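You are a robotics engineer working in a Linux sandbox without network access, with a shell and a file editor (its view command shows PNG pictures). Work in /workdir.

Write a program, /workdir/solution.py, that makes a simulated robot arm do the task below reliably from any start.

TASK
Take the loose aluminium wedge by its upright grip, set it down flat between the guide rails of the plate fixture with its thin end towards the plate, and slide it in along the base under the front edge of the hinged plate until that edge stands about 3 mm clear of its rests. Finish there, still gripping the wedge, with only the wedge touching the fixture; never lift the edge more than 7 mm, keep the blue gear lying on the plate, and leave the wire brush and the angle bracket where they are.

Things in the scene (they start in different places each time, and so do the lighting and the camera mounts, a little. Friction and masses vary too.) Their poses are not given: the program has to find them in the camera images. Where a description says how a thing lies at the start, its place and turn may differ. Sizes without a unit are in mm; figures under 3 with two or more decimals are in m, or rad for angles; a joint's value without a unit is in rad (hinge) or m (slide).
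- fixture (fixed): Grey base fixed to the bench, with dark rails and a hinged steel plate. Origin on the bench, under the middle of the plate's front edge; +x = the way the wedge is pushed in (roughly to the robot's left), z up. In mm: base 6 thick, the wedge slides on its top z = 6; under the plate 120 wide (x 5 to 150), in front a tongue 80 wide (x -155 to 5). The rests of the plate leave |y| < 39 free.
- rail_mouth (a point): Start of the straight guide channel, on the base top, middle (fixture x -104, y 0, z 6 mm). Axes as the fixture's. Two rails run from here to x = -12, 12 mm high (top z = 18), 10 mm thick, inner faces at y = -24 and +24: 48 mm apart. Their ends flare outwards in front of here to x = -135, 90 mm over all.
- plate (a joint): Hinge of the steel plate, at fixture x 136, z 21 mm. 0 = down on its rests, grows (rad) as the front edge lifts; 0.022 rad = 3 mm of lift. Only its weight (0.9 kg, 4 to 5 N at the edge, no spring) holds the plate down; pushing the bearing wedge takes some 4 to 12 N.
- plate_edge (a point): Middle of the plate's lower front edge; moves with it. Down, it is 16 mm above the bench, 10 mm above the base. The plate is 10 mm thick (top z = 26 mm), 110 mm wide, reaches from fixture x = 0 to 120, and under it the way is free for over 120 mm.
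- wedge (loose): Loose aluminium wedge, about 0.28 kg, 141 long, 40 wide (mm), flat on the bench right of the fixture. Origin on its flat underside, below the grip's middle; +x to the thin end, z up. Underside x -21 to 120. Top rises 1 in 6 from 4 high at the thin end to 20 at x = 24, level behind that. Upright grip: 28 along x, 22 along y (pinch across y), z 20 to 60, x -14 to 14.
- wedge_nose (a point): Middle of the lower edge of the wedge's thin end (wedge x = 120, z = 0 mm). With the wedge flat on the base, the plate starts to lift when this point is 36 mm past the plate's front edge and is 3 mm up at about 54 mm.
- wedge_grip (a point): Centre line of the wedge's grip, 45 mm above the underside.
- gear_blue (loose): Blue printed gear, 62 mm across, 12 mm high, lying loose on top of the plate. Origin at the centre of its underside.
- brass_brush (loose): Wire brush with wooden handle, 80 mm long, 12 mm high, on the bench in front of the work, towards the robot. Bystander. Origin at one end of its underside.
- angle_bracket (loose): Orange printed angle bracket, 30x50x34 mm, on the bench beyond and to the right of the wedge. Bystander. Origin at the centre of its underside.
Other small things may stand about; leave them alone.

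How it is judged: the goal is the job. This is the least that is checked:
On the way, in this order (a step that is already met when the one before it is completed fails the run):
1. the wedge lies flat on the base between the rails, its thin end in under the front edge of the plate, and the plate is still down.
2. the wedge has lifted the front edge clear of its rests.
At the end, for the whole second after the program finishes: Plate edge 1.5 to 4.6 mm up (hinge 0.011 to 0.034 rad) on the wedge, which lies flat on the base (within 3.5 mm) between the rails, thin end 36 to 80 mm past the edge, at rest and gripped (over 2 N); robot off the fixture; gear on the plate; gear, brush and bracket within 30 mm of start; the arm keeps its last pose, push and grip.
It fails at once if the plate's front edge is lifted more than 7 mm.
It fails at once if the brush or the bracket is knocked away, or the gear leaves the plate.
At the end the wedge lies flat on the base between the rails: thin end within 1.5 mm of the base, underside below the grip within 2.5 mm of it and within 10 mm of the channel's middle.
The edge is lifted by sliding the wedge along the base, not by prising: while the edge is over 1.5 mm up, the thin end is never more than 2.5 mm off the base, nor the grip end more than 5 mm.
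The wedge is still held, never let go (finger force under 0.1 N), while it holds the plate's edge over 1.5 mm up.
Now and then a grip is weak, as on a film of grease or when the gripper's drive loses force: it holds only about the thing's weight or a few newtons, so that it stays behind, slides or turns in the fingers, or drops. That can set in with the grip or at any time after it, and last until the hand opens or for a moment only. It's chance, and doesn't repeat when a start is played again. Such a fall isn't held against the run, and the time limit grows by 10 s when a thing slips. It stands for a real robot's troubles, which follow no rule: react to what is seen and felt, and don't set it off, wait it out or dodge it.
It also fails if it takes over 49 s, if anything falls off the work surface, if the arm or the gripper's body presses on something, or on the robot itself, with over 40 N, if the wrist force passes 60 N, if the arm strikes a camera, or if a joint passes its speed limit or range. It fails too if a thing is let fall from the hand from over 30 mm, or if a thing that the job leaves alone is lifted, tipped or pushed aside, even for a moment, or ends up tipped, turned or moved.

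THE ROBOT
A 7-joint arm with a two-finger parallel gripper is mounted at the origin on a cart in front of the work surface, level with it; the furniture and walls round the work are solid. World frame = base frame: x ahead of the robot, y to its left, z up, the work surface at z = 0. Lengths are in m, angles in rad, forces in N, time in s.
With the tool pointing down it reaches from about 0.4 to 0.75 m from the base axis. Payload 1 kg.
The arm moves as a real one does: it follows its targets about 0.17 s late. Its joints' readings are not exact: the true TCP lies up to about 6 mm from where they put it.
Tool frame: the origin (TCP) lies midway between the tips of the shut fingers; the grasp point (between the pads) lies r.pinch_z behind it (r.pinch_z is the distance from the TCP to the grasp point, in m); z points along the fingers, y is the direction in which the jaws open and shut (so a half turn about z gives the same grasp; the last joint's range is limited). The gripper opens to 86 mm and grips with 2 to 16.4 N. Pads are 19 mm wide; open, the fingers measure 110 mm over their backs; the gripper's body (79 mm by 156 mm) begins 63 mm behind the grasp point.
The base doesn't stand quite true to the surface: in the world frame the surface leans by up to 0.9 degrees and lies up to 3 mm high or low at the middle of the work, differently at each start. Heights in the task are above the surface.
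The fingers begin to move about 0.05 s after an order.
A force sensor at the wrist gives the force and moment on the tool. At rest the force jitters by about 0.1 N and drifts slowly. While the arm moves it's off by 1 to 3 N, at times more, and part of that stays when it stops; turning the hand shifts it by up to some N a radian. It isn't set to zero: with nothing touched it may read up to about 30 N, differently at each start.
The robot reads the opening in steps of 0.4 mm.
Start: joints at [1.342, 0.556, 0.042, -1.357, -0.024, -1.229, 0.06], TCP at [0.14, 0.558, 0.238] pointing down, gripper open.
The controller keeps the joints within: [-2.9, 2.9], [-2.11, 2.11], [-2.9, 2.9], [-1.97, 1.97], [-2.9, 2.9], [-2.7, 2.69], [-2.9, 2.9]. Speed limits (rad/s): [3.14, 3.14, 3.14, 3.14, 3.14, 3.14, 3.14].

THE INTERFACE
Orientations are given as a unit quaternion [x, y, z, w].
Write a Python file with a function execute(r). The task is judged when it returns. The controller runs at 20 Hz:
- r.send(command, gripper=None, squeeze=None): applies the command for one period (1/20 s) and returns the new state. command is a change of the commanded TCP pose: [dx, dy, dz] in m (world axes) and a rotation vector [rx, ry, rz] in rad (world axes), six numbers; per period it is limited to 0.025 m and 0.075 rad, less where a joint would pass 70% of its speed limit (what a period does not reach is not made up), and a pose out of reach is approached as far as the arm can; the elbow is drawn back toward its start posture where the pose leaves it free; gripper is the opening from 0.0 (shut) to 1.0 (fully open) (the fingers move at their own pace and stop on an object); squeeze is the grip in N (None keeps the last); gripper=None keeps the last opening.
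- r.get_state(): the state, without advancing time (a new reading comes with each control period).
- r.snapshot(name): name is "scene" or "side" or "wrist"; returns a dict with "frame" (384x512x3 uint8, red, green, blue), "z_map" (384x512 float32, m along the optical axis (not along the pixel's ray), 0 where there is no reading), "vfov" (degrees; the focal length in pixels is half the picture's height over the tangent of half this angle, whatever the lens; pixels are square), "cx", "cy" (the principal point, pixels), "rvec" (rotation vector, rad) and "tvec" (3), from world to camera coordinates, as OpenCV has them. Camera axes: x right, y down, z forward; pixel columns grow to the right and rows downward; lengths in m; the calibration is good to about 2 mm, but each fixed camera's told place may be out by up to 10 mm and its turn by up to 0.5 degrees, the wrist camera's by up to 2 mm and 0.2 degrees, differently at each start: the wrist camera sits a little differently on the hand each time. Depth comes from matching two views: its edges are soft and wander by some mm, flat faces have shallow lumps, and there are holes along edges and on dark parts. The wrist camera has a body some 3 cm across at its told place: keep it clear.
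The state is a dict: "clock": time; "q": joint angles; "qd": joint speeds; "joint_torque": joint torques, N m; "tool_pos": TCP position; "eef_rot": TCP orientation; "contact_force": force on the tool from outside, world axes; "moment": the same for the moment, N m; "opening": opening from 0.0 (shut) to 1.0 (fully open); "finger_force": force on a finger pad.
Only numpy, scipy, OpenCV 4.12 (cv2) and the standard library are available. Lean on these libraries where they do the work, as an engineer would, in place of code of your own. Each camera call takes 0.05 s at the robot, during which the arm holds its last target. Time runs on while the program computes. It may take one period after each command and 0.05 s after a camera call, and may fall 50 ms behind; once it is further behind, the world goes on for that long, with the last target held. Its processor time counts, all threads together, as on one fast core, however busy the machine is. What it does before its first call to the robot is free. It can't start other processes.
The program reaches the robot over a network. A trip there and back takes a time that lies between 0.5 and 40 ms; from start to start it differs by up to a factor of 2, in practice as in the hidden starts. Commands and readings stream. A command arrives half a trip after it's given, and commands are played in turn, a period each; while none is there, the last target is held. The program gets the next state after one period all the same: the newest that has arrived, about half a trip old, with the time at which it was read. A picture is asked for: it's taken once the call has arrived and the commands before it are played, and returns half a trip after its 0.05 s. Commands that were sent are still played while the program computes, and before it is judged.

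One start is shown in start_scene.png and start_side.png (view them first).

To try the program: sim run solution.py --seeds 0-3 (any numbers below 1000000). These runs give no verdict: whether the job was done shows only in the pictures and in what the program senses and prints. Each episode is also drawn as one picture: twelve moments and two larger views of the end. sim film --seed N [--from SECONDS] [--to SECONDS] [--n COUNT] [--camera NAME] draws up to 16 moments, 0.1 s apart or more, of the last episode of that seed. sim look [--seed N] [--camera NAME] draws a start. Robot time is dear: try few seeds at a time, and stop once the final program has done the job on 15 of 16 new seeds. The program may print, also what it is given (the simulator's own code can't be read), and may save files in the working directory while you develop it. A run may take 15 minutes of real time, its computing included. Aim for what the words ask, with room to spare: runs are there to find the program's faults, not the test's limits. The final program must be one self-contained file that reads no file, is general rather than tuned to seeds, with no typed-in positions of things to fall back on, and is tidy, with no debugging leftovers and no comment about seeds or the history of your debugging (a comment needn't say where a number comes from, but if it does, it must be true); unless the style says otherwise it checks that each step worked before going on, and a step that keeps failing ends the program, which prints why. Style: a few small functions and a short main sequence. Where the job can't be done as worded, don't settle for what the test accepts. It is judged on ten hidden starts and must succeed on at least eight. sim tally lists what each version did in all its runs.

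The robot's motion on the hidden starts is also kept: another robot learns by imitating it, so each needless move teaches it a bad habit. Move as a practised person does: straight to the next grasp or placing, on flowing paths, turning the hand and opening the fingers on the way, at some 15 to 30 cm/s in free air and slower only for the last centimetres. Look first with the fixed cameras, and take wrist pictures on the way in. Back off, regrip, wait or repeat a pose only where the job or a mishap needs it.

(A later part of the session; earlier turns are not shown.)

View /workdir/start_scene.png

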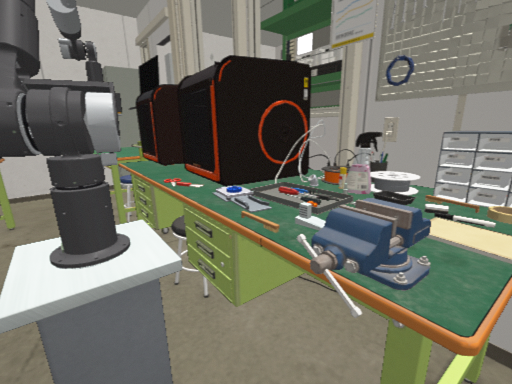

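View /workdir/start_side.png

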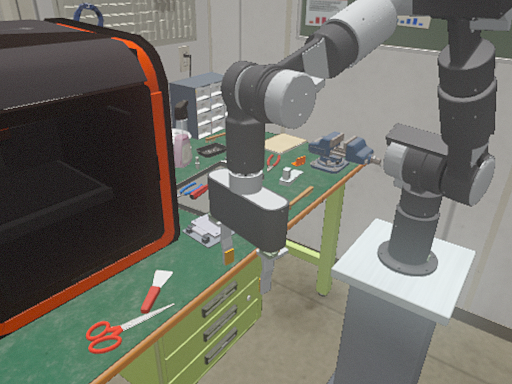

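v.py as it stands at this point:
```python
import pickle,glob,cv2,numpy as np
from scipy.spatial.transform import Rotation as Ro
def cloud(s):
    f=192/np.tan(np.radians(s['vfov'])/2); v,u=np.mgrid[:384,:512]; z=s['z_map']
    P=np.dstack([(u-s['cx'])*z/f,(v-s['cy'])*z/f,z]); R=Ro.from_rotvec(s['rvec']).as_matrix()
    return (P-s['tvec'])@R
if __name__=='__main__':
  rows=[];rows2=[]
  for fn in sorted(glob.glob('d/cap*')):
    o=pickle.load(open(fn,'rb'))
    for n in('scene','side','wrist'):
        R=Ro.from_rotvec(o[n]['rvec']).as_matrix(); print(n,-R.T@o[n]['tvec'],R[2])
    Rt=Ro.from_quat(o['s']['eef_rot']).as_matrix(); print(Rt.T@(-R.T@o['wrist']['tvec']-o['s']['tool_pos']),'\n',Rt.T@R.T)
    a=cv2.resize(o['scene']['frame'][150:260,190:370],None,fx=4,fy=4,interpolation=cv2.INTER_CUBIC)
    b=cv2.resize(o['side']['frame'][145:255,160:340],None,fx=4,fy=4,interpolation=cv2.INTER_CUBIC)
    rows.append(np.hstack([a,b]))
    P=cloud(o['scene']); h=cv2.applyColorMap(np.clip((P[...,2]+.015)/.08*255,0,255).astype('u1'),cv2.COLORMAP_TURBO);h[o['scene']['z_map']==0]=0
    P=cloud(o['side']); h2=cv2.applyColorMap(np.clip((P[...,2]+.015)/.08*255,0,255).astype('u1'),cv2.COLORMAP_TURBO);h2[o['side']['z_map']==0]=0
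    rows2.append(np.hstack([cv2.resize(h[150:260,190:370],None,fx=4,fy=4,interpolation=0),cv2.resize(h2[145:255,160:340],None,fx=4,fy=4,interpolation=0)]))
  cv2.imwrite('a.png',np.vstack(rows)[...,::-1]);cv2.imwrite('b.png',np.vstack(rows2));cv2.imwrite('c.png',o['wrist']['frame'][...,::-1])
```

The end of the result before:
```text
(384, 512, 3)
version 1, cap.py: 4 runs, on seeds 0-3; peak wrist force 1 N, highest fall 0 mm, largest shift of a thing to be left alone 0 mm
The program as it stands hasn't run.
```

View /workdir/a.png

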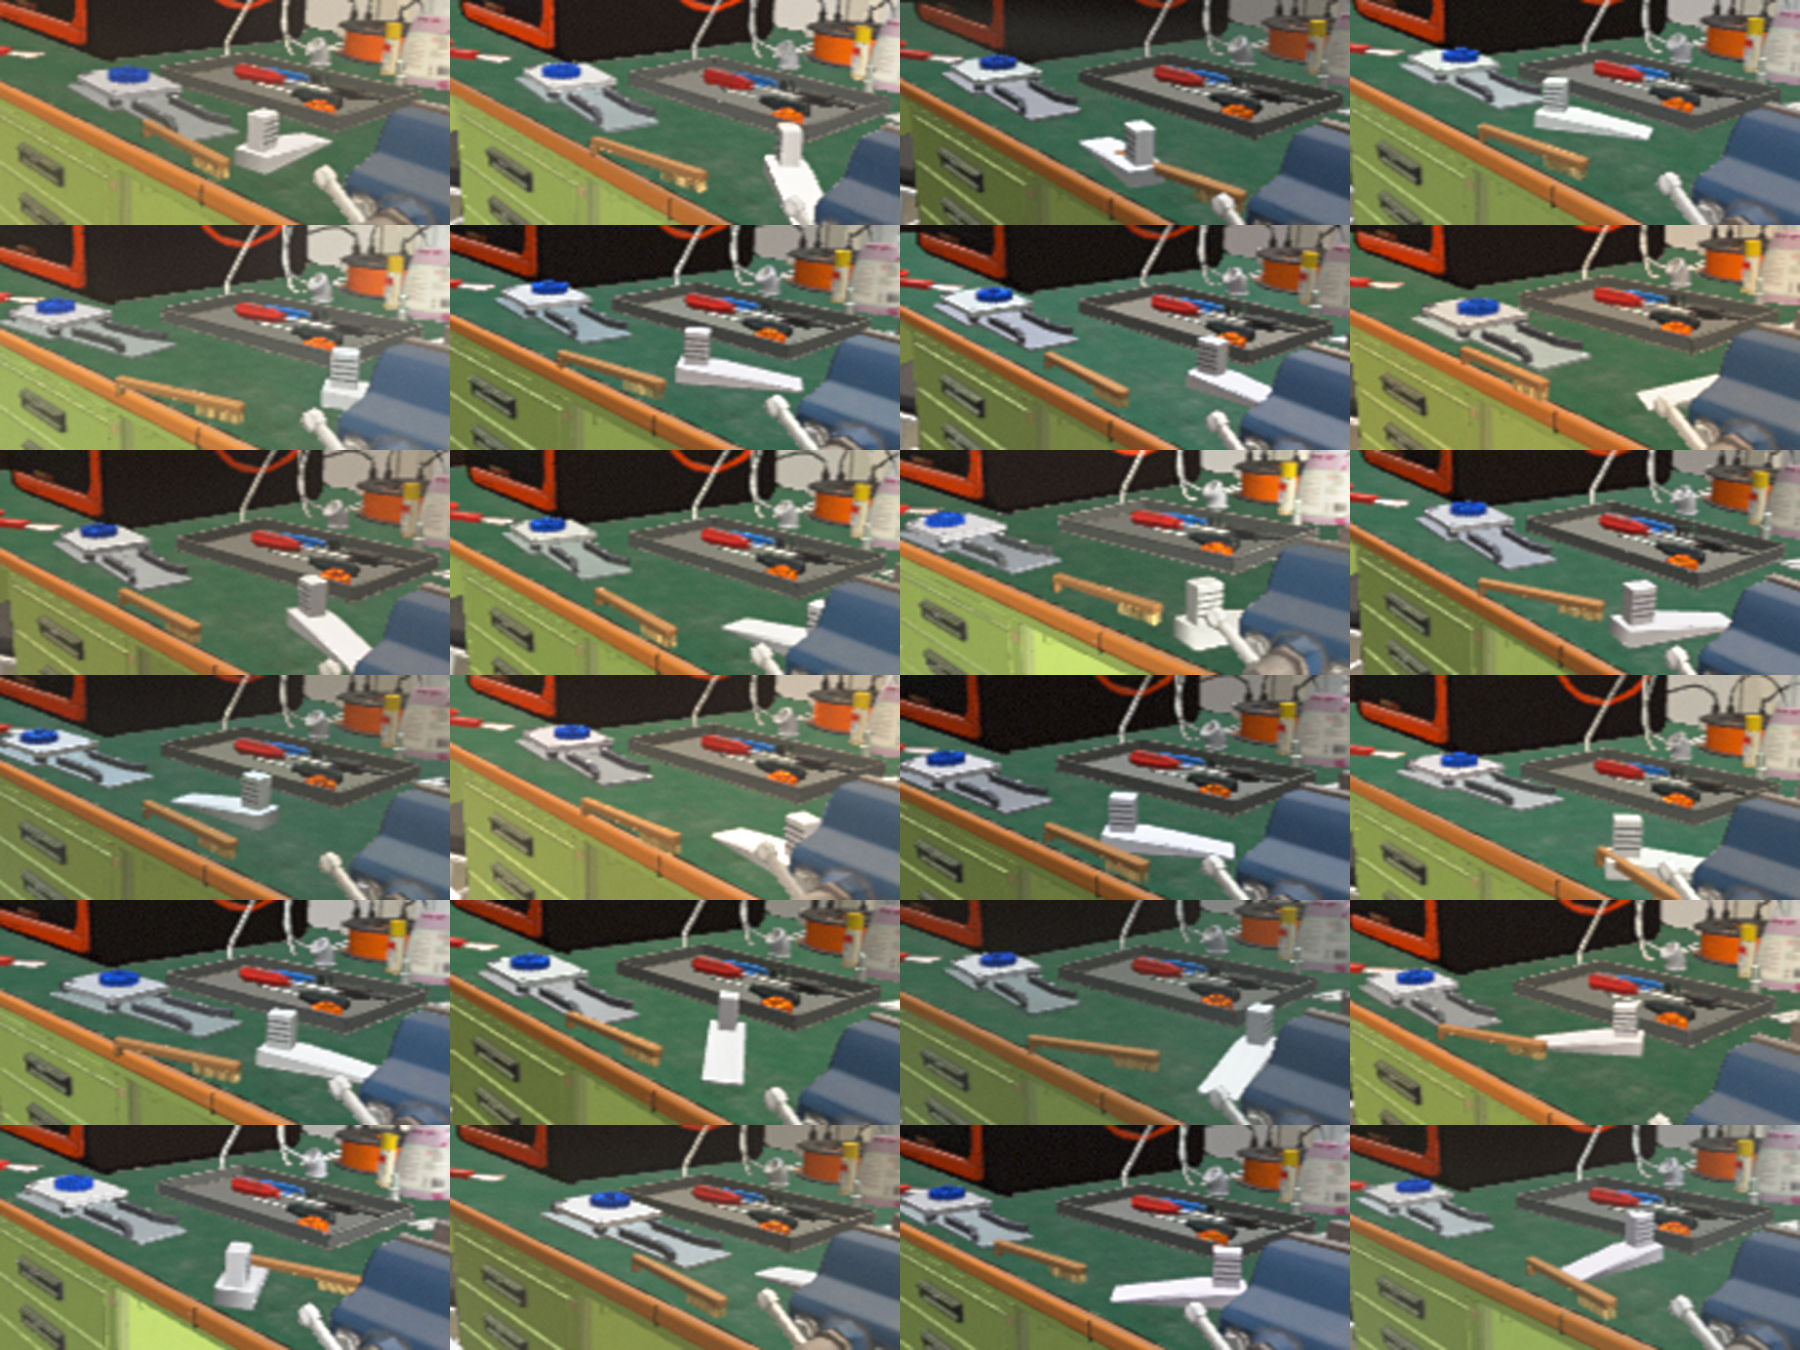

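```bash
cd /workdir; cat > cap2.py <<'E'
import numpy as np, pickle, time
def execute(r):
    s=r.get_state(); log=[]; pics=[]
    fixed={n:r.snapshot(n) for n in('scene','side')}
    p=s['tool_pos'].copy(); a0=np.arctan2(p[1],p[0]); r0=np.hypot(*p[:2]); z0=p[2]
    N=70
    for i in range(1,N+1):
        t=i/N; u=t*t*(3-2*t); a=a0+(-.45-a0)*u; k=min(1,u*2.2); k=k*k*(3-2*k); rr=r0+(.47-r0)*k
        q=np.array([rr*np.cos(a),rr*np.sin(a),z0+(.16-z0)*u])
        s=r.send(np.r_[q-p,0,0,0]); p=q; log.append((p,s))
        if i>=30 and i%5==0: pics.append((r.snapshot('wrist'),r.get_state(),p))
    for i in range(15): log.append((p,r.send(np.zeros(6))))
    pics.append((r.snapshot('wrist'),r.get_state(),p))
    pics.append((r.snapshot('wrist'),r.get_state(),p))
    pickle.dump(dict(log=log,pics=pics,**fixed),open('d/fly_%d.pkl'%(time.time()*1000),'wb'))
E
sim run cap2.py --seeds 12; sim run cap2.py --seeds 25
cat > v2.py <<'E'
from v import *
np.set_printoptions(precision=4,suppress=True,linewidth=200)
rows=[];r2=[]
for fn in sorted(glob.glob('d/fly*')):
    o=pickle.load(open(fn,'rb'))
    for p,s in o['log'][::4]: print(round(s['clock'],3),p,s['tool_pos']-p,s['contact_force'],s['q'])
    for w,s,p in o['pics']:
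        R=Ro.from_rotvec(w['rvec']).as_matrix();Rt=Ro.from_quat(s['eef_rot']).as_matrix(); print(s['clock'],Rt.T@(-R.T@w['tvec']-s['tool_pos']))
    sel=[o['pics'][i][0] for i in (1,3,5,9)]
    rows.append(np.hstack([w['frame'][...,::-1] for w in sel]))
    hs=[]
    for w in sel:
        h=cv2.applyColorMap(np.clip((cloud(w)[...,2]+.01)/.05*255,0,255).astype('u1'),cv2.COLORMAP_TURBO);h[w['z_map']==0]=0;hs.append(h)
    rows.append(np.hstack(hs))
cv2.imwrite('a.png',np.vstack(rows))
E
python3 v2.py
```

View /workdir/a.png

```text
seed 12: ran (6.22 s)
  peaks (forces smoothed over 0.04 s; joint_speed as a share of its limit): {'wrist_N': 1.42, 'joint_speed': 0.25}
seed 12 drawn, picture: /workdir/pics/film_5_12.png
1 run
seed 25: ran (6.22 s)
  peaks (forces smoothed over 0.04 s; joint_speed as a share of its limit): {'wrist_N': 1.51, 'joint_speed': 0.24}
seed 25 drawn, picture: /workdir/pics/film_6_25.png
1 run
0.15 [0.1395 0.5577 0.2382] [-0.0009  0.0003  0.0001] [ 4.6422 15.8381 -4.0532] [ 1.3416  0.5558  0.0436 -1.357  -0.0216 -1.2293  0.0603]
0.35 [0.1532 0.5538 0.2371] [-0.0133  0.004   0.0012] [ 3.7319 15.5983 -4.394 ] [ 1.3386  0.5557  0.0441 -1.357  -0.0212 -1.2293  0.0536]
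0.55 [0.1824 0.5421 0.2347] [-0.0233  0.0116  0.0038] [ 3.6484 15.4987 -3.8683] [ 1.3073  0.5558  0.0409 -1.3571 -0.0213 -1.2248  0.0193]
0.75 [0.2223 0.5184 0.2311] [-0.0288  0.0203  0.004 ] [ 4.8284 16.0744 -4.4448] [ 1.2502  0.5532  0.0305 -1.3731 -0.0186 -1.2122 -0.0442]
0.95 [0.2667 0.4796 0.2266] [-0.0319  0.0323  0.0049] [ 4.4028 16.4716 -3.1426] [ 1.1748  0.5395  0.0156 -1.4089 -0.0103 -1.1892 -0.1349]
1.15 [0.3092 0.426  0.2213] [-0.0299  0.0439  0.0058] [ 4.8857 16.2195 -4.3559] [ 1.084   0.514  -0.0067 -1.4684  0.0017 -1.1546 -0.2492]
1.35 [0.3458 0.3623 0.2154] [-0.0247  0.0517  0.0067] [ 5.6793 16.0817 -4.099 ] [ 0.9821  0.4795 -0.0352 -1.5453  0.0158 -1.112  -0.3827]
1.55 [0.377  0.2954 0.2091] [-0.0201  0.0541  0.0075] [ 3.5263 16.3417 -3.6248] [ 0.8711  0.4444 -0.0666 -1.6242  0.0302 -1.0682 -0.5299]
1.8 [0.4092 0.2313 0.2025] [-0.019   0.0473  0.0075] [ 3.6136 17.3336 -4.0292] [ 0.7404  0.4198 -0.0967 -1.6891  0.0454 -1.0281 -0.6991]
2.05 [0.4395 0.1666 0.1958] [-0.0136  0.0419  0.0096] [ 5.7492 15.8029 -3.2886] [ 0.5947  0.4187 -0.1198 -1.7099  0.0547 -1.0051 -0.8675]
2.308 [0.4595 0.099  0.1891] [-0.0045  0.0353  0.0103] [ 4.7395 12.8556 -4.7359] [ 0.4385  0.4286 -0.136  -1.7168  0.064  -0.9861 -1.0412]
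2.508 [0.4689 0.0319 0.1828] [-0.0014  0.0517  0.0116] [ 5.6409 14.0424 -2.9523] [ 0.3302  0.4372 -0.1417 -1.7209  0.0724 -0.973  -1.1668]
2.758 [ 0.469  -0.0311  0.1769] [0.006  0.0478 0.011 ] [ 4.4205 16.3896 -4.2795] [ 0.1932  0.4482 -0.15   -1.7264  0.0808 -0.957  -1.3175]
3.008 [ 0.4618 -0.0872  0.1716] [0.0108 0.0391 0.0103] [ 4.8223 16.5929 -4.7426] [ 0.0623  0.4582 -0.1578 -1.7323  0.087  -0.9426 -1.4576]
3.258 [ 0.4505 -0.1339  0.1671] [0.012  0.0271 0.0094] [ 5.2616 14.9136 -4.5068] [-0.0575  0.4672 -0.1643 -1.7379  0.0905 -0.9296 -1.5818]
3.508 [ 0.4383 -0.1697  0.1635] [0.0115 0.017  0.0085] [ 3.2578 15.0555 -3.9742] [-0.1564  0.4743 -0.1667 -1.7423  0.0938 -0.9181 -1.6847]
3.708 [ 0.4284 -0.1934  0.1611] [0.0121 0.0153 0.0084] [ 4.5291 15.3187 -3.424 ] [-0.2139  0.478  -0.1669 -1.7451  0.096  -0.9115 -1.7456]
3.958 [ 0.4234 -0.204   0.16  ] [0.0057 0.0068 0.0029] [ 4.757  16.1076 -4.0141] [-0.2612  0.4878 -0.1664 -1.7519  0.0989 -0.9056 -1.7946]
4.208 [ 0.4232 -0.2044  0.16  ] [ 0.0013 -0.0001  0.0008] [ 4.4848 16.1136 -3.9838] [-0.2792  0.4908 -0.1664 -1.7545  0.0989 -0.9034 -1.8112]
4.408 [ 0.4232 -0.2044  0.16  ] [ 0.0004 -0.001   0.0006] [ 4.7278 16.0841 -4.0847] [-0.2818  0.4908 -0.1664 -1.7555  0.099  -0.903  -1.8118]
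4.608 [ 0.4232 -0.2044  0.16  ] [ 0.0007 -0.0002  0.    ] [ 4.3732 16.2257 -4.1495] [-0.2837  0.4908 -0.1626 -1.7563  0.0989 -0.9028 -1.8118]
4.808 [ 0.4232 -0.2044  0.16  ] [ 0.0007 -0.0002 -0.0003] [ 4.3622 16.0511 -4.1105] [-0.2856  0.4908 -0.1589 -1.757   0.0954 -0.9026 -1.8105]
1.65 [ 0.0806 -0.0125 -0.1452]
1.95 [ 0.0798 -0.0126 -0.1448]
2.2583 [ 0.081  -0.0104 -0.1454]
2.5583 [ 0.0818 -0.0074 -0.1452]
2.8583 [ 0.0814 -0.0043 -0.1451]
3.1583 [ 0.0796 -0.0018 -0.1449]
3.4583 [ 0.0765 -0.0003 -0.1447]
3.7583 [ 0.0727  0.0003 -0.1449]
4.0583 [ 0.0687 -0.0002 -0.1443]
4.8583 [ 0.0663 -0.0008 -0.1438]
4.9167 [ 0.0664 -0.0008 -0.1438]
0.15 [0.1383 0.5544 0.2354] [-0.0008  0.0002  0.0001] [ 1.1344 -9.8973  0.6962] [ 1.342   0.5558  0.0437 -1.3655 -0.0214 -1.2293  0.0603]
0.35 [0.152  0.5505 0.2343] [-0.013   0.0038  0.0011] [ 0.2803 -9.8248  0.9809] [ 1.3389  0.5558  0.0443 -1.3655 -0.0211 -1.2292  0.0537]
0.55 [0.181 0.539 0.232] [-0.0228  0.0117  0.004 ] [ 0.7732 -9.6086  0.6214] [ 1.3076  0.5557  0.0409 -1.3643 -0.0212 -1.2251  0.0196]
0.75 [0.2208 0.5156 0.2286] [-0.0272  0.0239  0.0074] [ 0.6124 -9.0613  0.9938] [ 1.2507  0.5529  0.0306 -1.3708 -0.019  -1.2129 -0.0435]
0.95 [0.2651 0.4774 0.2243] [-0.0305  0.0356  0.008 ] [ 0.5867 -9.4034  0.8907] [ 1.1755  0.5401  0.0162 -1.4058 -0.0107 -1.1906 -0.1335]
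1.15 [0.3079 0.4246 0.2191] [-0.0286  0.047   0.0088] [ 1.4748 -8.5247  0.6815] [ 1.085   0.5154 -0.0057 -1.4635  0.001  -1.1571 -0.2471]
1.35 [0.3449 0.3617 0.2134] [-0.0235  0.0548  0.0097] [ 0.066  -8.7551  0.1594] [ 0.9833  0.4817 -0.0337 -1.5383  0.015  -1.1157 -0.3796]
1.55 [0.3767 0.2954 0.2073] [-0.0189  0.0573  0.0105] [ 0.6873 -9.4877  0.3139] [ 0.8726  0.4474 -0.0645 -1.6153  0.0292 -1.073  -0.5257]
1.8 [0.4091 0.2314 0.2009] [-0.0176  0.0506  0.0105] [-0.5451 -8.5238  0.8204] [ 0.7423  0.423  -0.0941 -1.679   0.0441 -1.034  -0.6936]
2.058 [0.4394 0.1667 0.1945] [-0.0115  0.0441  0.0123] [  1.172  -11.0823   1.8873] [ 0.5949  0.4216 -0.1174 -1.7004  0.0535 -1.0112 -0.8636]
2.308 [0.4594 0.0991 0.1881] [-0.0035  0.0408  0.0135] [  2.0095 -11.6859   0.3262] [ 0.446   0.4293 -0.1326 -1.7078  0.0623 -0.993  -1.0299]
2.508 [0.4689 0.032  0.182 ] [0.0002 0.0551 0.0146] [ -0.2918 -10.3228   0.6553] [ 0.3348  0.4373 -0.1393 -1.7128  0.0706 -0.9797 -1.158 ]
2.758 [ 0.469  -0.031   0.1763] [0.0076 0.0509 0.014 ] [ 0.0083 -9.8474 -0.8818] [ 0.1981  0.4472 -0.1479 -1.7195  0.0789 -0.9638 -1.3087]
3.008 [ 0.4619 -0.0871  0.1712] [0.0124 0.0421 0.0134] [ 0.5184 -9.5154  0.2509] [ 0.0679  0.456  -0.1562 -1.7264  0.085  -0.9494 -1.4486]
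3.258 [ 0.4505 -0.1339  0.1668] [0.0136 0.0301 0.0125] [ -0.6902 -10.7208  -0.2288] [-0.0513  0.4641 -0.1633 -1.7331  0.0885 -0.9363 -1.5728]
3.508 [ 0.4383 -0.1697  0.1634] [0.0129 0.0198 0.0116] [  1.0635 -10.9399  -0.1937] [-0.1498  0.4704 -0.1662 -1.7383  0.0919 -0.9249 -1.6756]
3.708 [ 0.4284 -0.1934  0.1611] [0.0136 0.0182 0.0115] [ 0.4538 -9.0159  0.9512] [-0.207   0.4736 -0.1664 -1.7416  0.0942 -0.9182 -1.7367]
3.958 [ 0.4234 -0.204   0.16  ] [0.007  0.0101 0.0058] [ 0.6661 -9.8471 -0.0475] [-0.2539  0.4831 -0.166  -1.7494  0.0973 -0.9122 -1.7857]
4.217 [ 0.4232 -0.2044  0.16  ] [0.0025 0.0032 0.0036] [ 0.9493 -9.7131  0.996 ] [-0.2718  0.4861 -0.166  -1.7524  0.0973 -0.91   -1.8025]
4.417 [ 0.4232 -0.2044  0.16  ] [0.0016 0.0023 0.0033] [ 0.8984 -9.8581  0.8082] [-0.2744  0.4861 -0.166  -1.7535  0.0973 -0.9096 -1.803 ]
4.617 [ 0.4232 -0.2044  0.16  ] [0.0017 0.003  0.0028] [ 0.7319 -9.7165  0.9786] [-0.2764  0.4861 -0.1625 -1.7543  0.0973 -0.9093 -1.803 ]
4.817 [ 0.4232 -0.2044  0.16  ] [0.0018 0.0031 0.0024] [ 0.5879 -9.7169  0.89  ] [-0.2783  0.4861 -0.1585 -1.755   0.0939 -0.9092 -1.8015]
1.65 [ 0.0805 -0.0126 -0.1451]
1.9583 [ 0.082  -0.0146 -0.145 ]
2.2583 [ 0.081  -0.0105 -0.1453]
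2.5583 [ 0.0819 -0.0075 -0.1452]
2.8583 [ 0.0815 -0.0043 -0.1451]
3.1583 [ 0.0797 -0.0018 -0.1449]
3.4583 [ 0.0766 -0.0002 -0.1446]
3.7583 [ 0.0726  0.0003 -0.1449]
4.0667 [ 0.0689 -0.0001 -0.1444]
4.8667 [ 0.0663 -0.0008 -0.1438]
4.9167 [ 0.0664 -0.0008 -0.1438]
```

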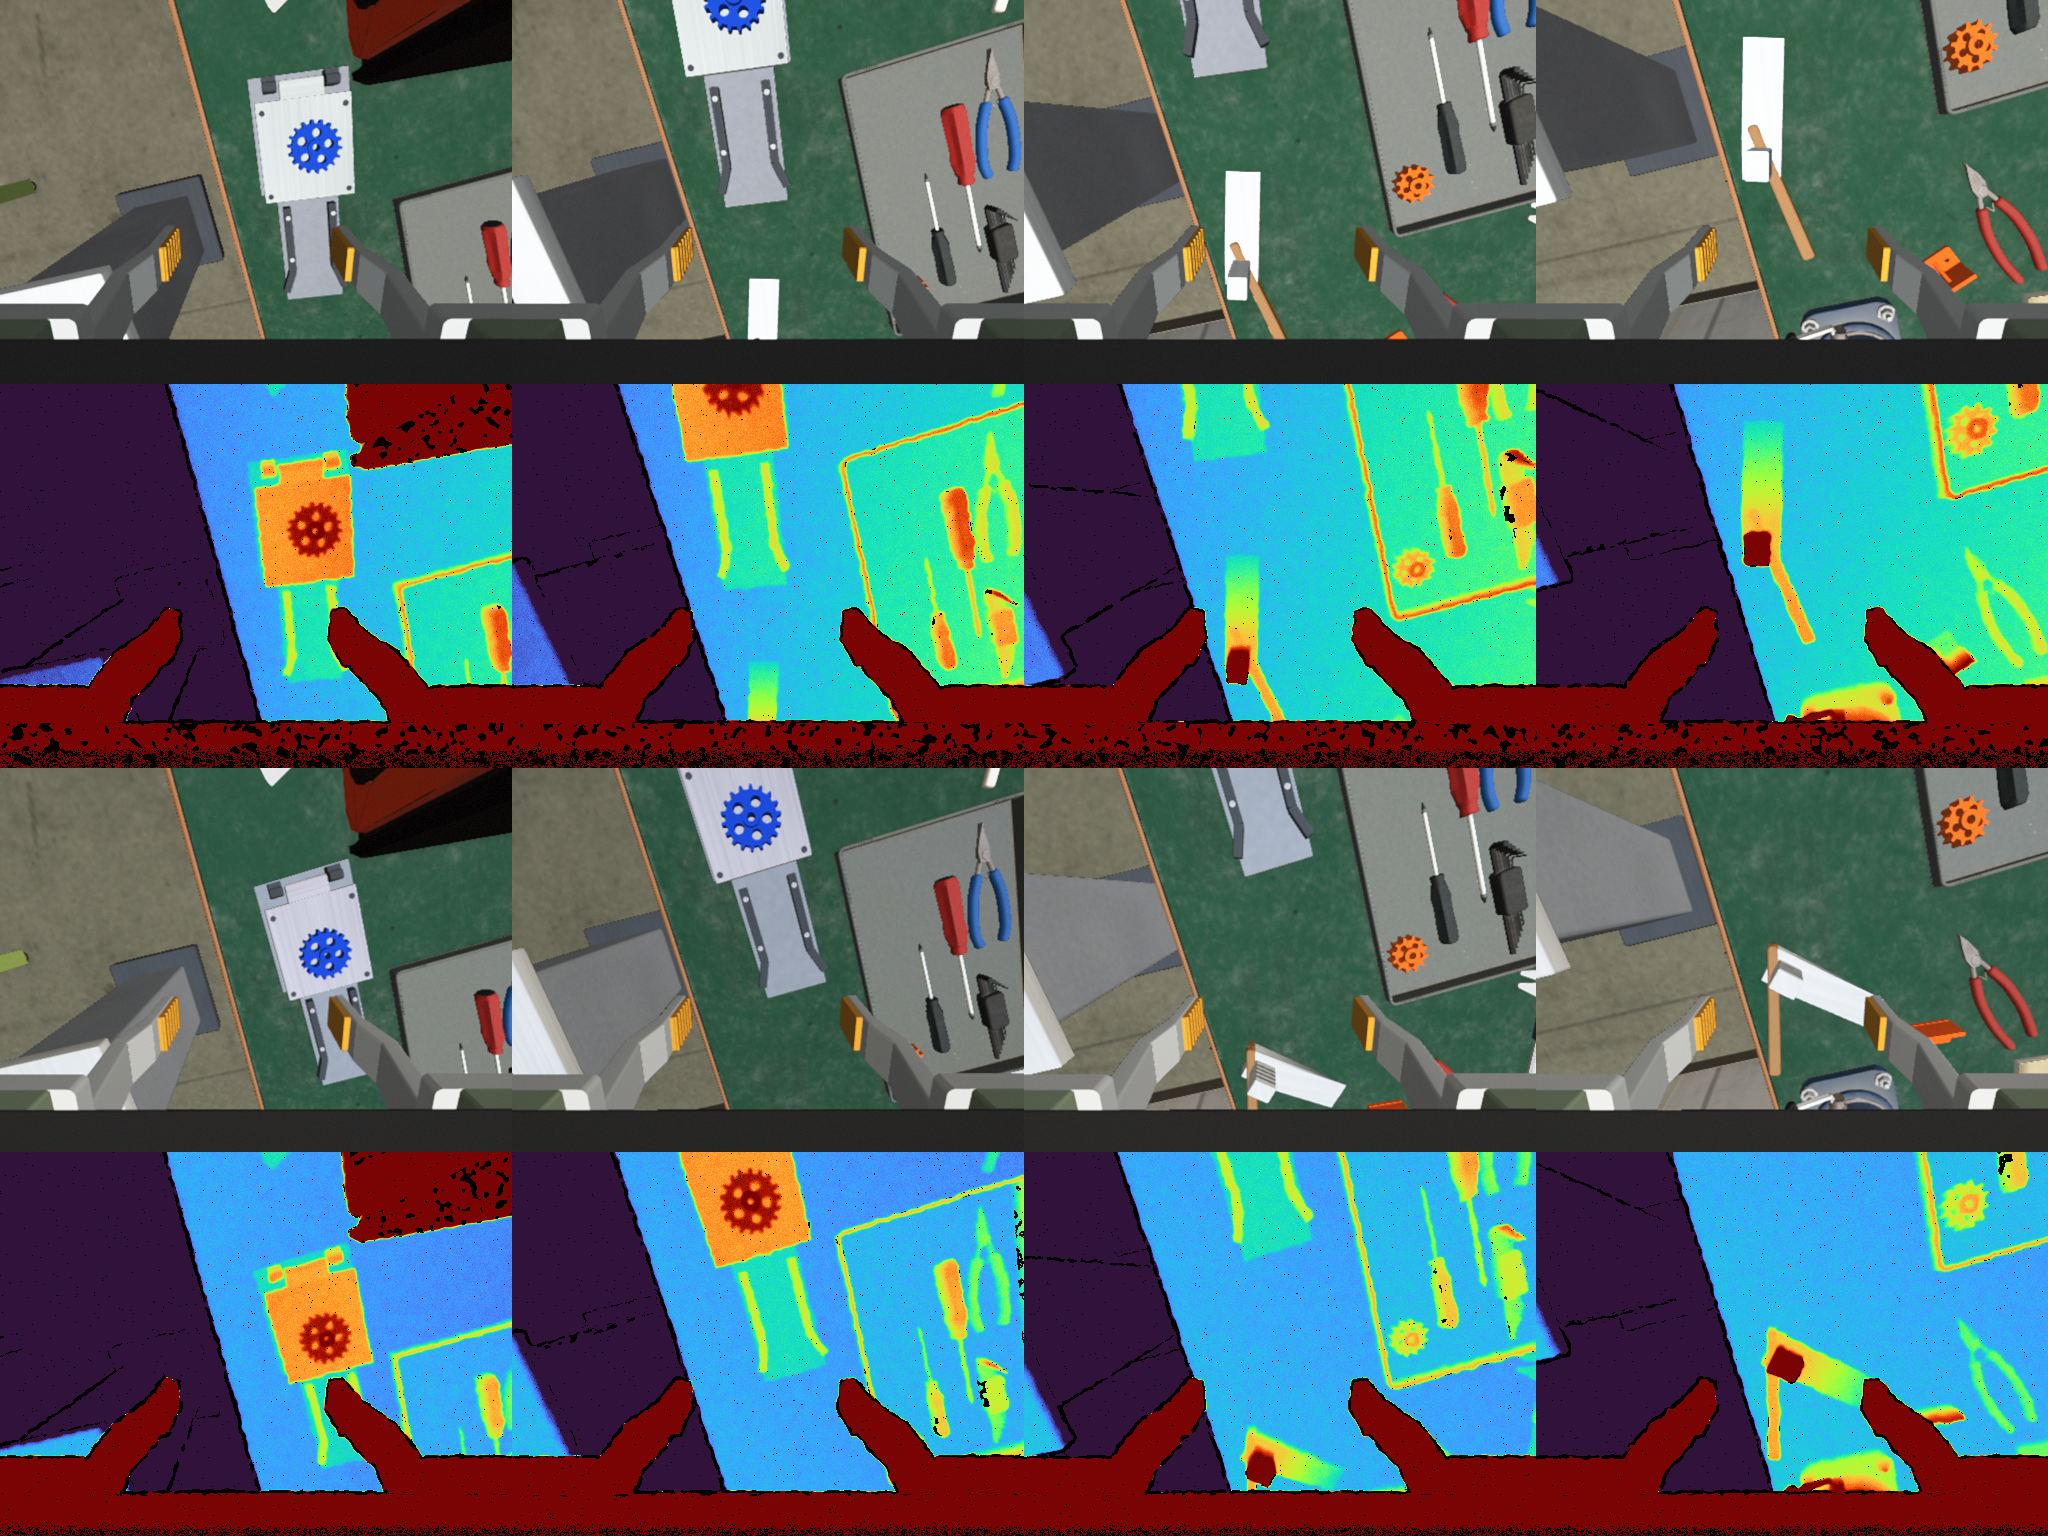

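```bash
cd /workdir; cat > per.py <<'E'
import cv2
import numpy as np
from scipy.optimize import least_squares
from scipy.spatial.transform import Rotation

MM = 1e-3

def pose(position=(0, 0, 0), rotvec=(0, 0, 0)):
    T = np.eye(4)
    T[:3, :3] = cv2.Rodrigues(np.array(rotvec, float))[0]
    T[:3, 3] = position
    return T

def to_local(T, points):
    return (points - T[:3, 3]) @ T[:3, :3]

def heading(T):
    return np.arctan2(T[1, 0], T[0, 0])

def box(p, x, y, z):
    return np.maximum.reduce([np.abs(p[:, i] - (a + b) / 2) - (b - a) / 2 for i, (a, b) in enumerate((x, y, z))])

def wedge_distance(p):
    p = p / MM
    ramp = (p[:, 2] - 24 + p[:, 0] / 6) * 0.986
    body = np.maximum(box(p, (-21, 120), (-20, 20), (-3, 20)), ramp)
    return np.minimum(body, box(p, (-14, 14), (-11, 11), (0, 60)))

def fixture_distance(p):
    p = p / MM
    p[:, 1] = np.abs(p[:, 1])
    flared = p.copy()
    flared[:, 1] -= np.maximum(-104 - p[:, 0], 0) * 0.38
    return np.minimum.reduce([p[:, 2], box(p, (-155, 10), (-40, 40), (-20, 6)), box(p, (5, 150), (-60, 60), (-20, 6)),
                              box(p, (0, 120), (-55, 55), (16, 26)), box(flared, (-134, -12), (24, 34), (-20, 18))])

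def grid(xs, ys, z):
    return np.array([(x, y, z(x) if callable(z) else z) for x in xs for y in ys]) * MM

WEDGE_MARKS = np.vstack([grid(range(25, 120, 10), (-14, 0, 14), lambda x: 24 - x / 6), grid((-16, 0, 16), (-16, 16), 20),
                         grid((-8, 8), (-6, 6), 60), grid((-8, 8), (0,), 50), grid((-8, 8), (0,), 38)])
WEDGE_RIM = np.vstack([grid(range(-10, 120, 20), (-30, 30), 0), grid((-32, 130), (-12, 12), 0)])
FIXTURE_MARKS = np.vstack([grid((5, 115), range(-50, 51, 20), 26), grid(range(20, 110, 20), (-50, 50), 26),
                           grid(range(-100, -15, 10), (-29, 29), 18), grid(range(-145, -15, 20), (-14, 14), 6)])
FIXTURE_RIM = np.vstack([grid(range(-150, -10, 20), (-54, 54), 0), grid(range(10, 150, 20), (-72, 72), 0), grid((-165,), (-30, 0, 30), 0)])

class View:
    def __init__(self, shot):
        self.depth = shot["z_map"]
        rows, cols = self.depth.shape
        self.focal = rows / 2 / np.tan(np.radians(shot["vfov"]) / 2)
        self.centre = np.array([shot["cx"], shot["cy"]])
        self.camera = np.linalg.inv(pose(shot["tvec"], shot["rvec"]))
        v, u = np.ogrid[:rows, :cols]
        z = self.depth
        rays = np.dstack([z * np.float32((u - shot["cx"]) / self.focal), z * np.float32((v - shot["cy"]) / self.focal), z])
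        self.points = cv2.transform(rays, self.camera[:3])
        hsv = cv2.cvtColor(shot["frame"], cv2.COLOR_RGB2HSV)
        seen = z > 0
        self.metal = (cv2.inRange(hsv, (0, 0, 80), (180, 70, 255)) > 0)
        self.green = (cv2.inRange(hsv, (55, 70, 25), (92, 255, 255)) > 0)
        self.blue = (cv2.inRange(hsv, (105, 160, 70), (125, 255, 255)) > 0) & seen

    def bench(self):
        p = self.points[::4, ::4][self.green[::4, ::4]]
        p = p[(np.abs(p[:, 2]) < 0.04) & (np.hypot(p[:, 0], p[:, 1]) < 0.8)]
        A = np.c_[p[:, :2], np.ones(len(p))]
        keep = np.ones(len(p), bool)
        for _ in range(3):
            plane = np.linalg.lstsq(A[keep], p[keep, 2], rcond=None)[0]
            error = np.abs(A @ plane - p[:, 2])
            keep = error < 3 * np.median(error)
        return pose((0, 0, plane[2]), (plane[1], -plane[0], 0))

    def pixels(self, points):
        p = to_local(self.camera.astype(np.float32), points)
        uv = np.rint(p[..., :2] / p[..., 2:] * self.focal + self.centre).astype(int)
        inside = np.clip(uv, 0, (self.depth.shape[1] - 1, self.depth.shape[0] - 1))
        return (inside[..., 1], inside[..., 0]), p[..., 2], (inside == uv).all(-1)

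def search(view, bench, places, yaws, marks, rim, colour):
    best = (-np.inf, None)
    for yaw in yaws:
        T = bench @ pose(rotvec=(0, 0, yaw))
        origins = places @ bench[:3, :3].T + bench[:3, 3]
        at, depth, inside = view.pixels(np.float32(origins[:, None] + np.vstack([marks, rim]) @ T[:3, :3].T))
        n = len(marks)
        gap = (view.depth[at] - depth) / (0.002 + 0.025 * depth ** 2)
        visible = inside & (gap > -2)
        hit = colour[at] & (np.abs(gap) < 1)
        score = (visible * (2 * hit - 1))[:, :n].sum(1) + (inside & view.green[at])[:, n:].sum(1) * 0.5
        i = score.argmax()
        if score[i] > best[0]:
            T[:3, 3] = origins[i]
            best = (score[i], T)
    return best[0] / (len(marks) + len(rim) / 2), best[1]

def find_wedge(view):
    bench = view.bench()
    p = to_local(bench, view.points[view.metal & (view.depth > 0)])
    reach = np.hypot(p[:, 0], p[:, 1])
    p = p[(p[:, 2] > 0.045) & (p[:, 2] < 0.068) & (reach > 0.36) & (reach < 0.75)]
    places = np.unique(np.rint(p * (1, 1, 0) / 0.008), axis=0) * 0.008
    return search(view, bench, places, np.radians(np.arange(0, 360, 10)), WEDGE_MARKS, WEDGE_RIM, view.metal)

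def find_gear(view):
    p = to_local(view.bench(), view.points.reshape(-1, 3)).reshape(view.points.shape)
    mask = view.blue & (np.abs(p[..., 2] - 0.033) < 0.015) & (np.hypot(p[..., 0], p[..., 1]) < 0.7)
    count, labels, stats, _ = cv2.connectedComponentsWithStats(np.uint8(mask))
    return np.median(p[labels == 1 + stats[1:, cv2.CC_STAT_AREA].argmax()], axis=0)

def find_fixture(view):
    gear = find_gear(view)
    places = gear * (1, 1, 0) + grid(range(-42, 43, 6), range(-96, -23, 6), 0)
    return search(view, view.bench(), places, np.radians(np.arange(60, 121, 4)), FIXTURE_MARKS, FIXTURE_RIM, ~view.green)

def fit(distance, points, guess, spread, reach=(12, 4), limit=2000):
    """ """
    x = np.zeros(6)
    local = to_local(guess, points)
    for margin in reach:
        near = local[np.abs(distance(to_local(pose(x[:3] * spread[:3], x[3:] * spread[3:]), local))) < margin]
        near = near[::len(near) // limit + 1]
        def residual(x):
            return np.r_[distance(to_local(pose(x[:3] * spread[:3], x[3:] * spread[3:]), near)), x]
        res = least_squares(residual, x, loss="soft_l1", f_scale=0.7, max_nfev=7, xtol=1e-3, ftol=1e-3)
        x = res.x
    return guess @ pose(x[:3] * spread[:3], x[3:] * spread[3:]), len(near), np.median(np.abs(res.fun))
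E
cat > t1.py <<'E'
from per import *
import pickle,glob,time
np.set_printoptions(precision=4,suppress=True,linewidth=200)
cv2.setNumThreads(1)
def d(T): return T[:3,3]*1000,round(np.degrees(heading(T)),2),np.degrees(T[:2,2])
def draw(shot,T,kind,k=2,im=None):
    v=View(shot)
    if im is None: im=cv2.resize(shot['frame'][...,::-1],None,fx=k,fy=k,interpolation=cv2.INTER_CUBIC)
    if kind=='w': L=[[(-21,-20,20),(24,-20,20),(120,-20,4),(120,20,4),(24,20,20),(-21,20,20)],[(-14,-11,60),(14,-11,60),(14,11,60),(-14,11,60)]]
    else: L=[[(0,-55,26),(120,-55,26),(120,55,26),(0,55,26)],[(-155,-40,6),(5,-40,6),(5,40,6),(-155,40,6)]]+[[(-12,24*s,18),(-104,24*s,18),(-134,35.4*s,18),(-134,45.4*s,18),(-104,34*s,18),(-12,34*s,18)] for s in(1,-1)]
    for l in L:
        p=to_local(v.camera,np.array(l)*MM@T[:3,:3].T+T[:3,3]); uv=((p[:,:2]/p[:,2:]*v.focal+v.centre)+.5)*k-.5
        cv2.polylines(im,[np.int32(uv*16)],True,(0,0,255) if kind=='w' else (255,0,255),1,cv2.LINE_AA,4)
    return im
if __name__=='__main__':
  for fn in sorted(glob.glob('d/cap*')+glob.glob('d/fly*')):
    o=pickle.load(open(fn,'rb'))
    for n in('scene','side'):
        t=time.process_time();v=View(o[n]);s,T=find_wedge(v);print(fn,n,round(s,2),d(T),round(time.process_time()-t,3), find_gear(v) if n=='scene' else '')
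  ims=[]
  SP=np.array([.02,.02,.01,.1,.1,.2])
  for fn in sorted(glob.glob('d/fly*')):
    o=pickle.load(open(fn,'rb'))
    for i,(w,s,p) in enumerate(o['pics']):
        t=time.process_time();v=View(w);t1=time.process_time()
        if i<4:
            sc,T=find_fixture(v);t2=time.process_time()
            P=v.points[::2,::2].reshape(-1,3);P=P[box(to_local(T,P)/MM,(-175,115),(-75,75),(-10,32))<0]
            F,n,e=fit(fixture_distance,P,T,SP)
        elif i>4:
            sc,T=find_wedge(v);t2=time.process_time()
            P=v.points[v.metal&(v.depth>0)]
            F,n,e=fit(wedge_distance,P,T,SP)
        else: continue
        print(i,round(sc,2),d(T)[:2],d(F),n,round(e,2),np.diff([t,t1,t2,time.process_time()]))
        if i in(2,9): ims.append(draw(w,F,'f' if i<4 else 'w',3)[:900,450:1250])
  cv2.imwrite('a.png',np.vstack([np.hstack(ims[:2]),np.hstack(ims[2:])]))
E
OMP_NUM_THREADS=1 OPENBLAS_NUM_THREADS=1 python3 t1.py
```

View /workdir/a.png

```text
d/cap_1799212872957.pkl scene 0.7 (array([431.9976, -16.0118,  -0.7038]), np.float64(-110.0), array([-0.2115, -1.0345])) 0.023 [0.4401 0.2991 0.0354]
d/cap_1799212872957.pkl side 0.78 (array([ 416.0115, -415.9851,  -12.7498]), np.float64(9.99), array([-0.7925, -1.0224])) 0.024 
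d/cap_1799212872984.pkl scene 0.7 (array([ 407.9323, -176.0003,   -6.9443]), np.float64(-0.0), array([-1.0444, -0.0039])) 0.019 [0.4568 0.1392 0.0356]
d/cap_1799212872984.pkl side 0.91 (array([ 407.9724, -159.993 ,    7.5263]), np.float64(-10.0), array([-0.6355,  0.1621])) 0.022 
d/cap_1799212872992.pkl scene 0.57 (array([ 415.9839, -143.9563,    9.6501]), np.float64(10.0), array([ 0.3627, -0.981 ])) 0.021 [0.45   0.1699 0.0332]
d/cap_1799212872992.pkl side 0.81 (array([ 423.9612, -119.9658,  -13.0289]), np.float64(10.0), array([ 0.6931, -0.6116])) 0.023 
d/cap_1799212873127.pkl scene 0.38 (array([ 535.9541, -239.9836,   -3.6678]), np.float64(-140.0), array([ 0.6959, -0.2487])) 0.018 [0.4458 0.2906 0.0355]
d/cap_1799212873127.pkl side 0.91 (array([ 527.9863, -224.0031,   -1.5206]), np.float64(-130.0), array([0.4346, 0.0981])) 0.024 
d/fly_1799213052813.pkl scene 0.61 (array([ 383.9429, -175.9585,   -1.1571]), np.float64(70.0), array([-0.8553,  0.622 ])) 0.018 [0.4763 0.2621 0.0314]
d/fly_1799213052813.pkl side 0.82 (array([ 407.9277, -167.9693,    3.7756]), np.float64(80.0), array([-0.9952,  0.423 ])) 0.017 
d/fly_1799213061191.pkl scene 0.22 (array([ 407.9597, -232.0122,   -3.3787]), np.float64(-40.0), array([0.8851, 0.2681])) 0.019 [0.4814 0.2109 0.0331]
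d/fly_1799213061191.pkl side 0.85 (array([ 407.9855, -208.0022,    1.4396]), np.float64(-40.0), array([0.5035, 0.0764])) 0.026 
0 0.64 (array([470.2393, 213.9792,   1.0553]), np.float64(84.0)) (array([468.1948, 208.7531,   0.7639]), np.float64(82.84), array([-0.7415,  0.1615])) 1561 0.66 [0.0016 0.024  0.0121]
1 0.8 (array([464.9469, 212.4579,   1.1888]), np.float64(84.0)) (array([468.5108, 209.1632,   0.9305]), np.float64(82.85), array([-0.7382,  0.2046])) 1589 0.62 [0.0011 0.0217 0.0109]
2 0.97 (array([471.5158, 211.4677,   1.3556]), np.float64(84.0)) (array([468.6321, 209.1028,   0.9755]), np.float64(83.26), array([-0.9472,  0.3775])) 1599 0.62 [0.0013 0.0222 0.0104]
3 0.79 (array([469.1438, 208.5932,   1.2276]), np.float64(84.0)) (array([468.6578, 208.9017,   0.8431]), np.float64(83.52), array([-0.8535,  0.4165])) 1640 0.59 [0.0013 0.0219 0.0083]
5 0.82 (array([ 399.9435, -167.9676,    2.9846]), np.float64(70.0)) (array([ 401.2568, -169.2515,    2.2659]), np.float64(73.61), array([-1.1715,  0.5206])) 1366 0.55 [0.001  0.0084 0.0117]
6 0.73 (array([ 399.9445, -167.9641,    2.9766]), np.float64(70.0)) (array([ 402.0118, -170.0311,    2.3892]), np.float64(74.4), array([-1.1527,  0.6577])) 1535 0.52 [0.0011 0.008  0.0102]
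7 0.79 (array([ 399.9475, -167.9612,    3.0018]), np.float64(70.0)) (array([ 401.564 , -170.3887,    2.4048]), np.float64(74.12), array([-0.7703,  0.5505])) 1701 0.5 [0.0011 0.0097 0.0105]
8 0.75 (array([ 399.9483, -167.9616,    2.9858]), np.float64(70.0)) (array([ 401.5191, -170.6701,    2.3961]), np.float64(74.16), array([-0.8584,  0.5946])) 1849 0.54 [0.0011 0.0109 0.0114]
9 0.69 (array([ 399.9471, -167.9592,    2.9553]), np.float64(70.0)) (array([ 401.3856, -170.3452,    2.371 ]), np.float64(73.92), array([-1.0683,  0.7067])) 1888 0.5 [0.001  0.0091 0.0106]
10 0.75 (array([ 399.949 , -167.9608,    2.9879]), np.float64(70.0)) (array([ 401.478 , -170.6783,    2.4428]), np.float64(74.09), array([-0.821 ,  0.6146])) 1886 0.51 [0.0011 0.0096 0.0109]
0 0.55 (array([487.8919, 179.8727,  -0.2361]), np.float64(92.0)) (array([490.3907, 174.2312,  -0.4325]), np.float64(92.01), array([0.4289, 0.0098])) 1130 0.59 [0.0012 0.0213 0.009 ]
1 0.78 (array([488.5832, 173.787 ,   0.2468]), np.float64(92.0)) (array([490.3257, 173.8358,  -0.0595]), np.float64(92.14), array([0.4303, 0.0248])) 1884 0.59 [0.0011 0.0215 0.0102]
2 0.96 (array([489.3466, 172.6069,   0.4797]), np.float64(92.0)) (array([490.6056, 175.0225,   0.1312]), np.float64(92.33), array([0.3927, 0.0826])) 1780 0.6 [0.0011 0.0214 0.0093]
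3 0.9 (array([489.5306, 171.0496,   0.5753]), np.float64(92.0)) (array([490.4801, 174.607 ,   0.1999]), np.float64(92.2), array([0.303 , 0.1449])) 1722 0.6 [0.001  0.0221 0.0106]
5 0.77 (array([ 415.9946, -216.0033,    2.3369]), np.float64(-40.0)) (array([ 415.981 , -219.6055,    1.6368]), np.float64(-42.3), array([0.3649, 0.2837])) 1714 0.52 [0.001  0.0096 0.0124]
6 0.79 (array([ 415.9938, -216.0044,    2.5475]), np.float64(-40.0)) (array([ 416.1579, -220.2543,    1.7416]), np.float64(-42.3), array([0.2837, 0.1108])) 1870 0.5 [0.0011 0.0087 0.0128]
7 0.71 (array([ 415.9937, -224.0047,    2.6869]), np.float64(-40.0)) (array([ 415.5701, -220.7521,    1.9004]), np.float64(-42.23), array([0.1233, 0.1553])) 1948 0.49 [0.001  0.0107 0.0128]
8 0.69 (array([ 415.9942, -224.0047,    2.7014]), np.float64(-40.0)) (array([ 415.7068, -220.9665,    1.9214]), np.float64(-42.17), array([0.2037, 0.2611])) 1935 0.49 [0.001  0.0112 0.0131]
9 0.67 (array([ 415.9939, -216.005 ,    2.6866]), np.float64(-40.0)) (array([ 415.7073, -220.9179,    1.9884]), np.float64(-42.04), array([0.2941, 0.2555])) 1910 0.48 [0.0011 0.0115 0.0134]
10 0.67 (array([ 415.9938, -224.0048,    2.7228]), np.float64(-40.0)) (array([ 415.699 , -220.7799,    1.9854]), np.float64(-42.04), array([0.3614, 0.2461])) 1921 0.5 [0.0011 0.0114 0.0119]
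```

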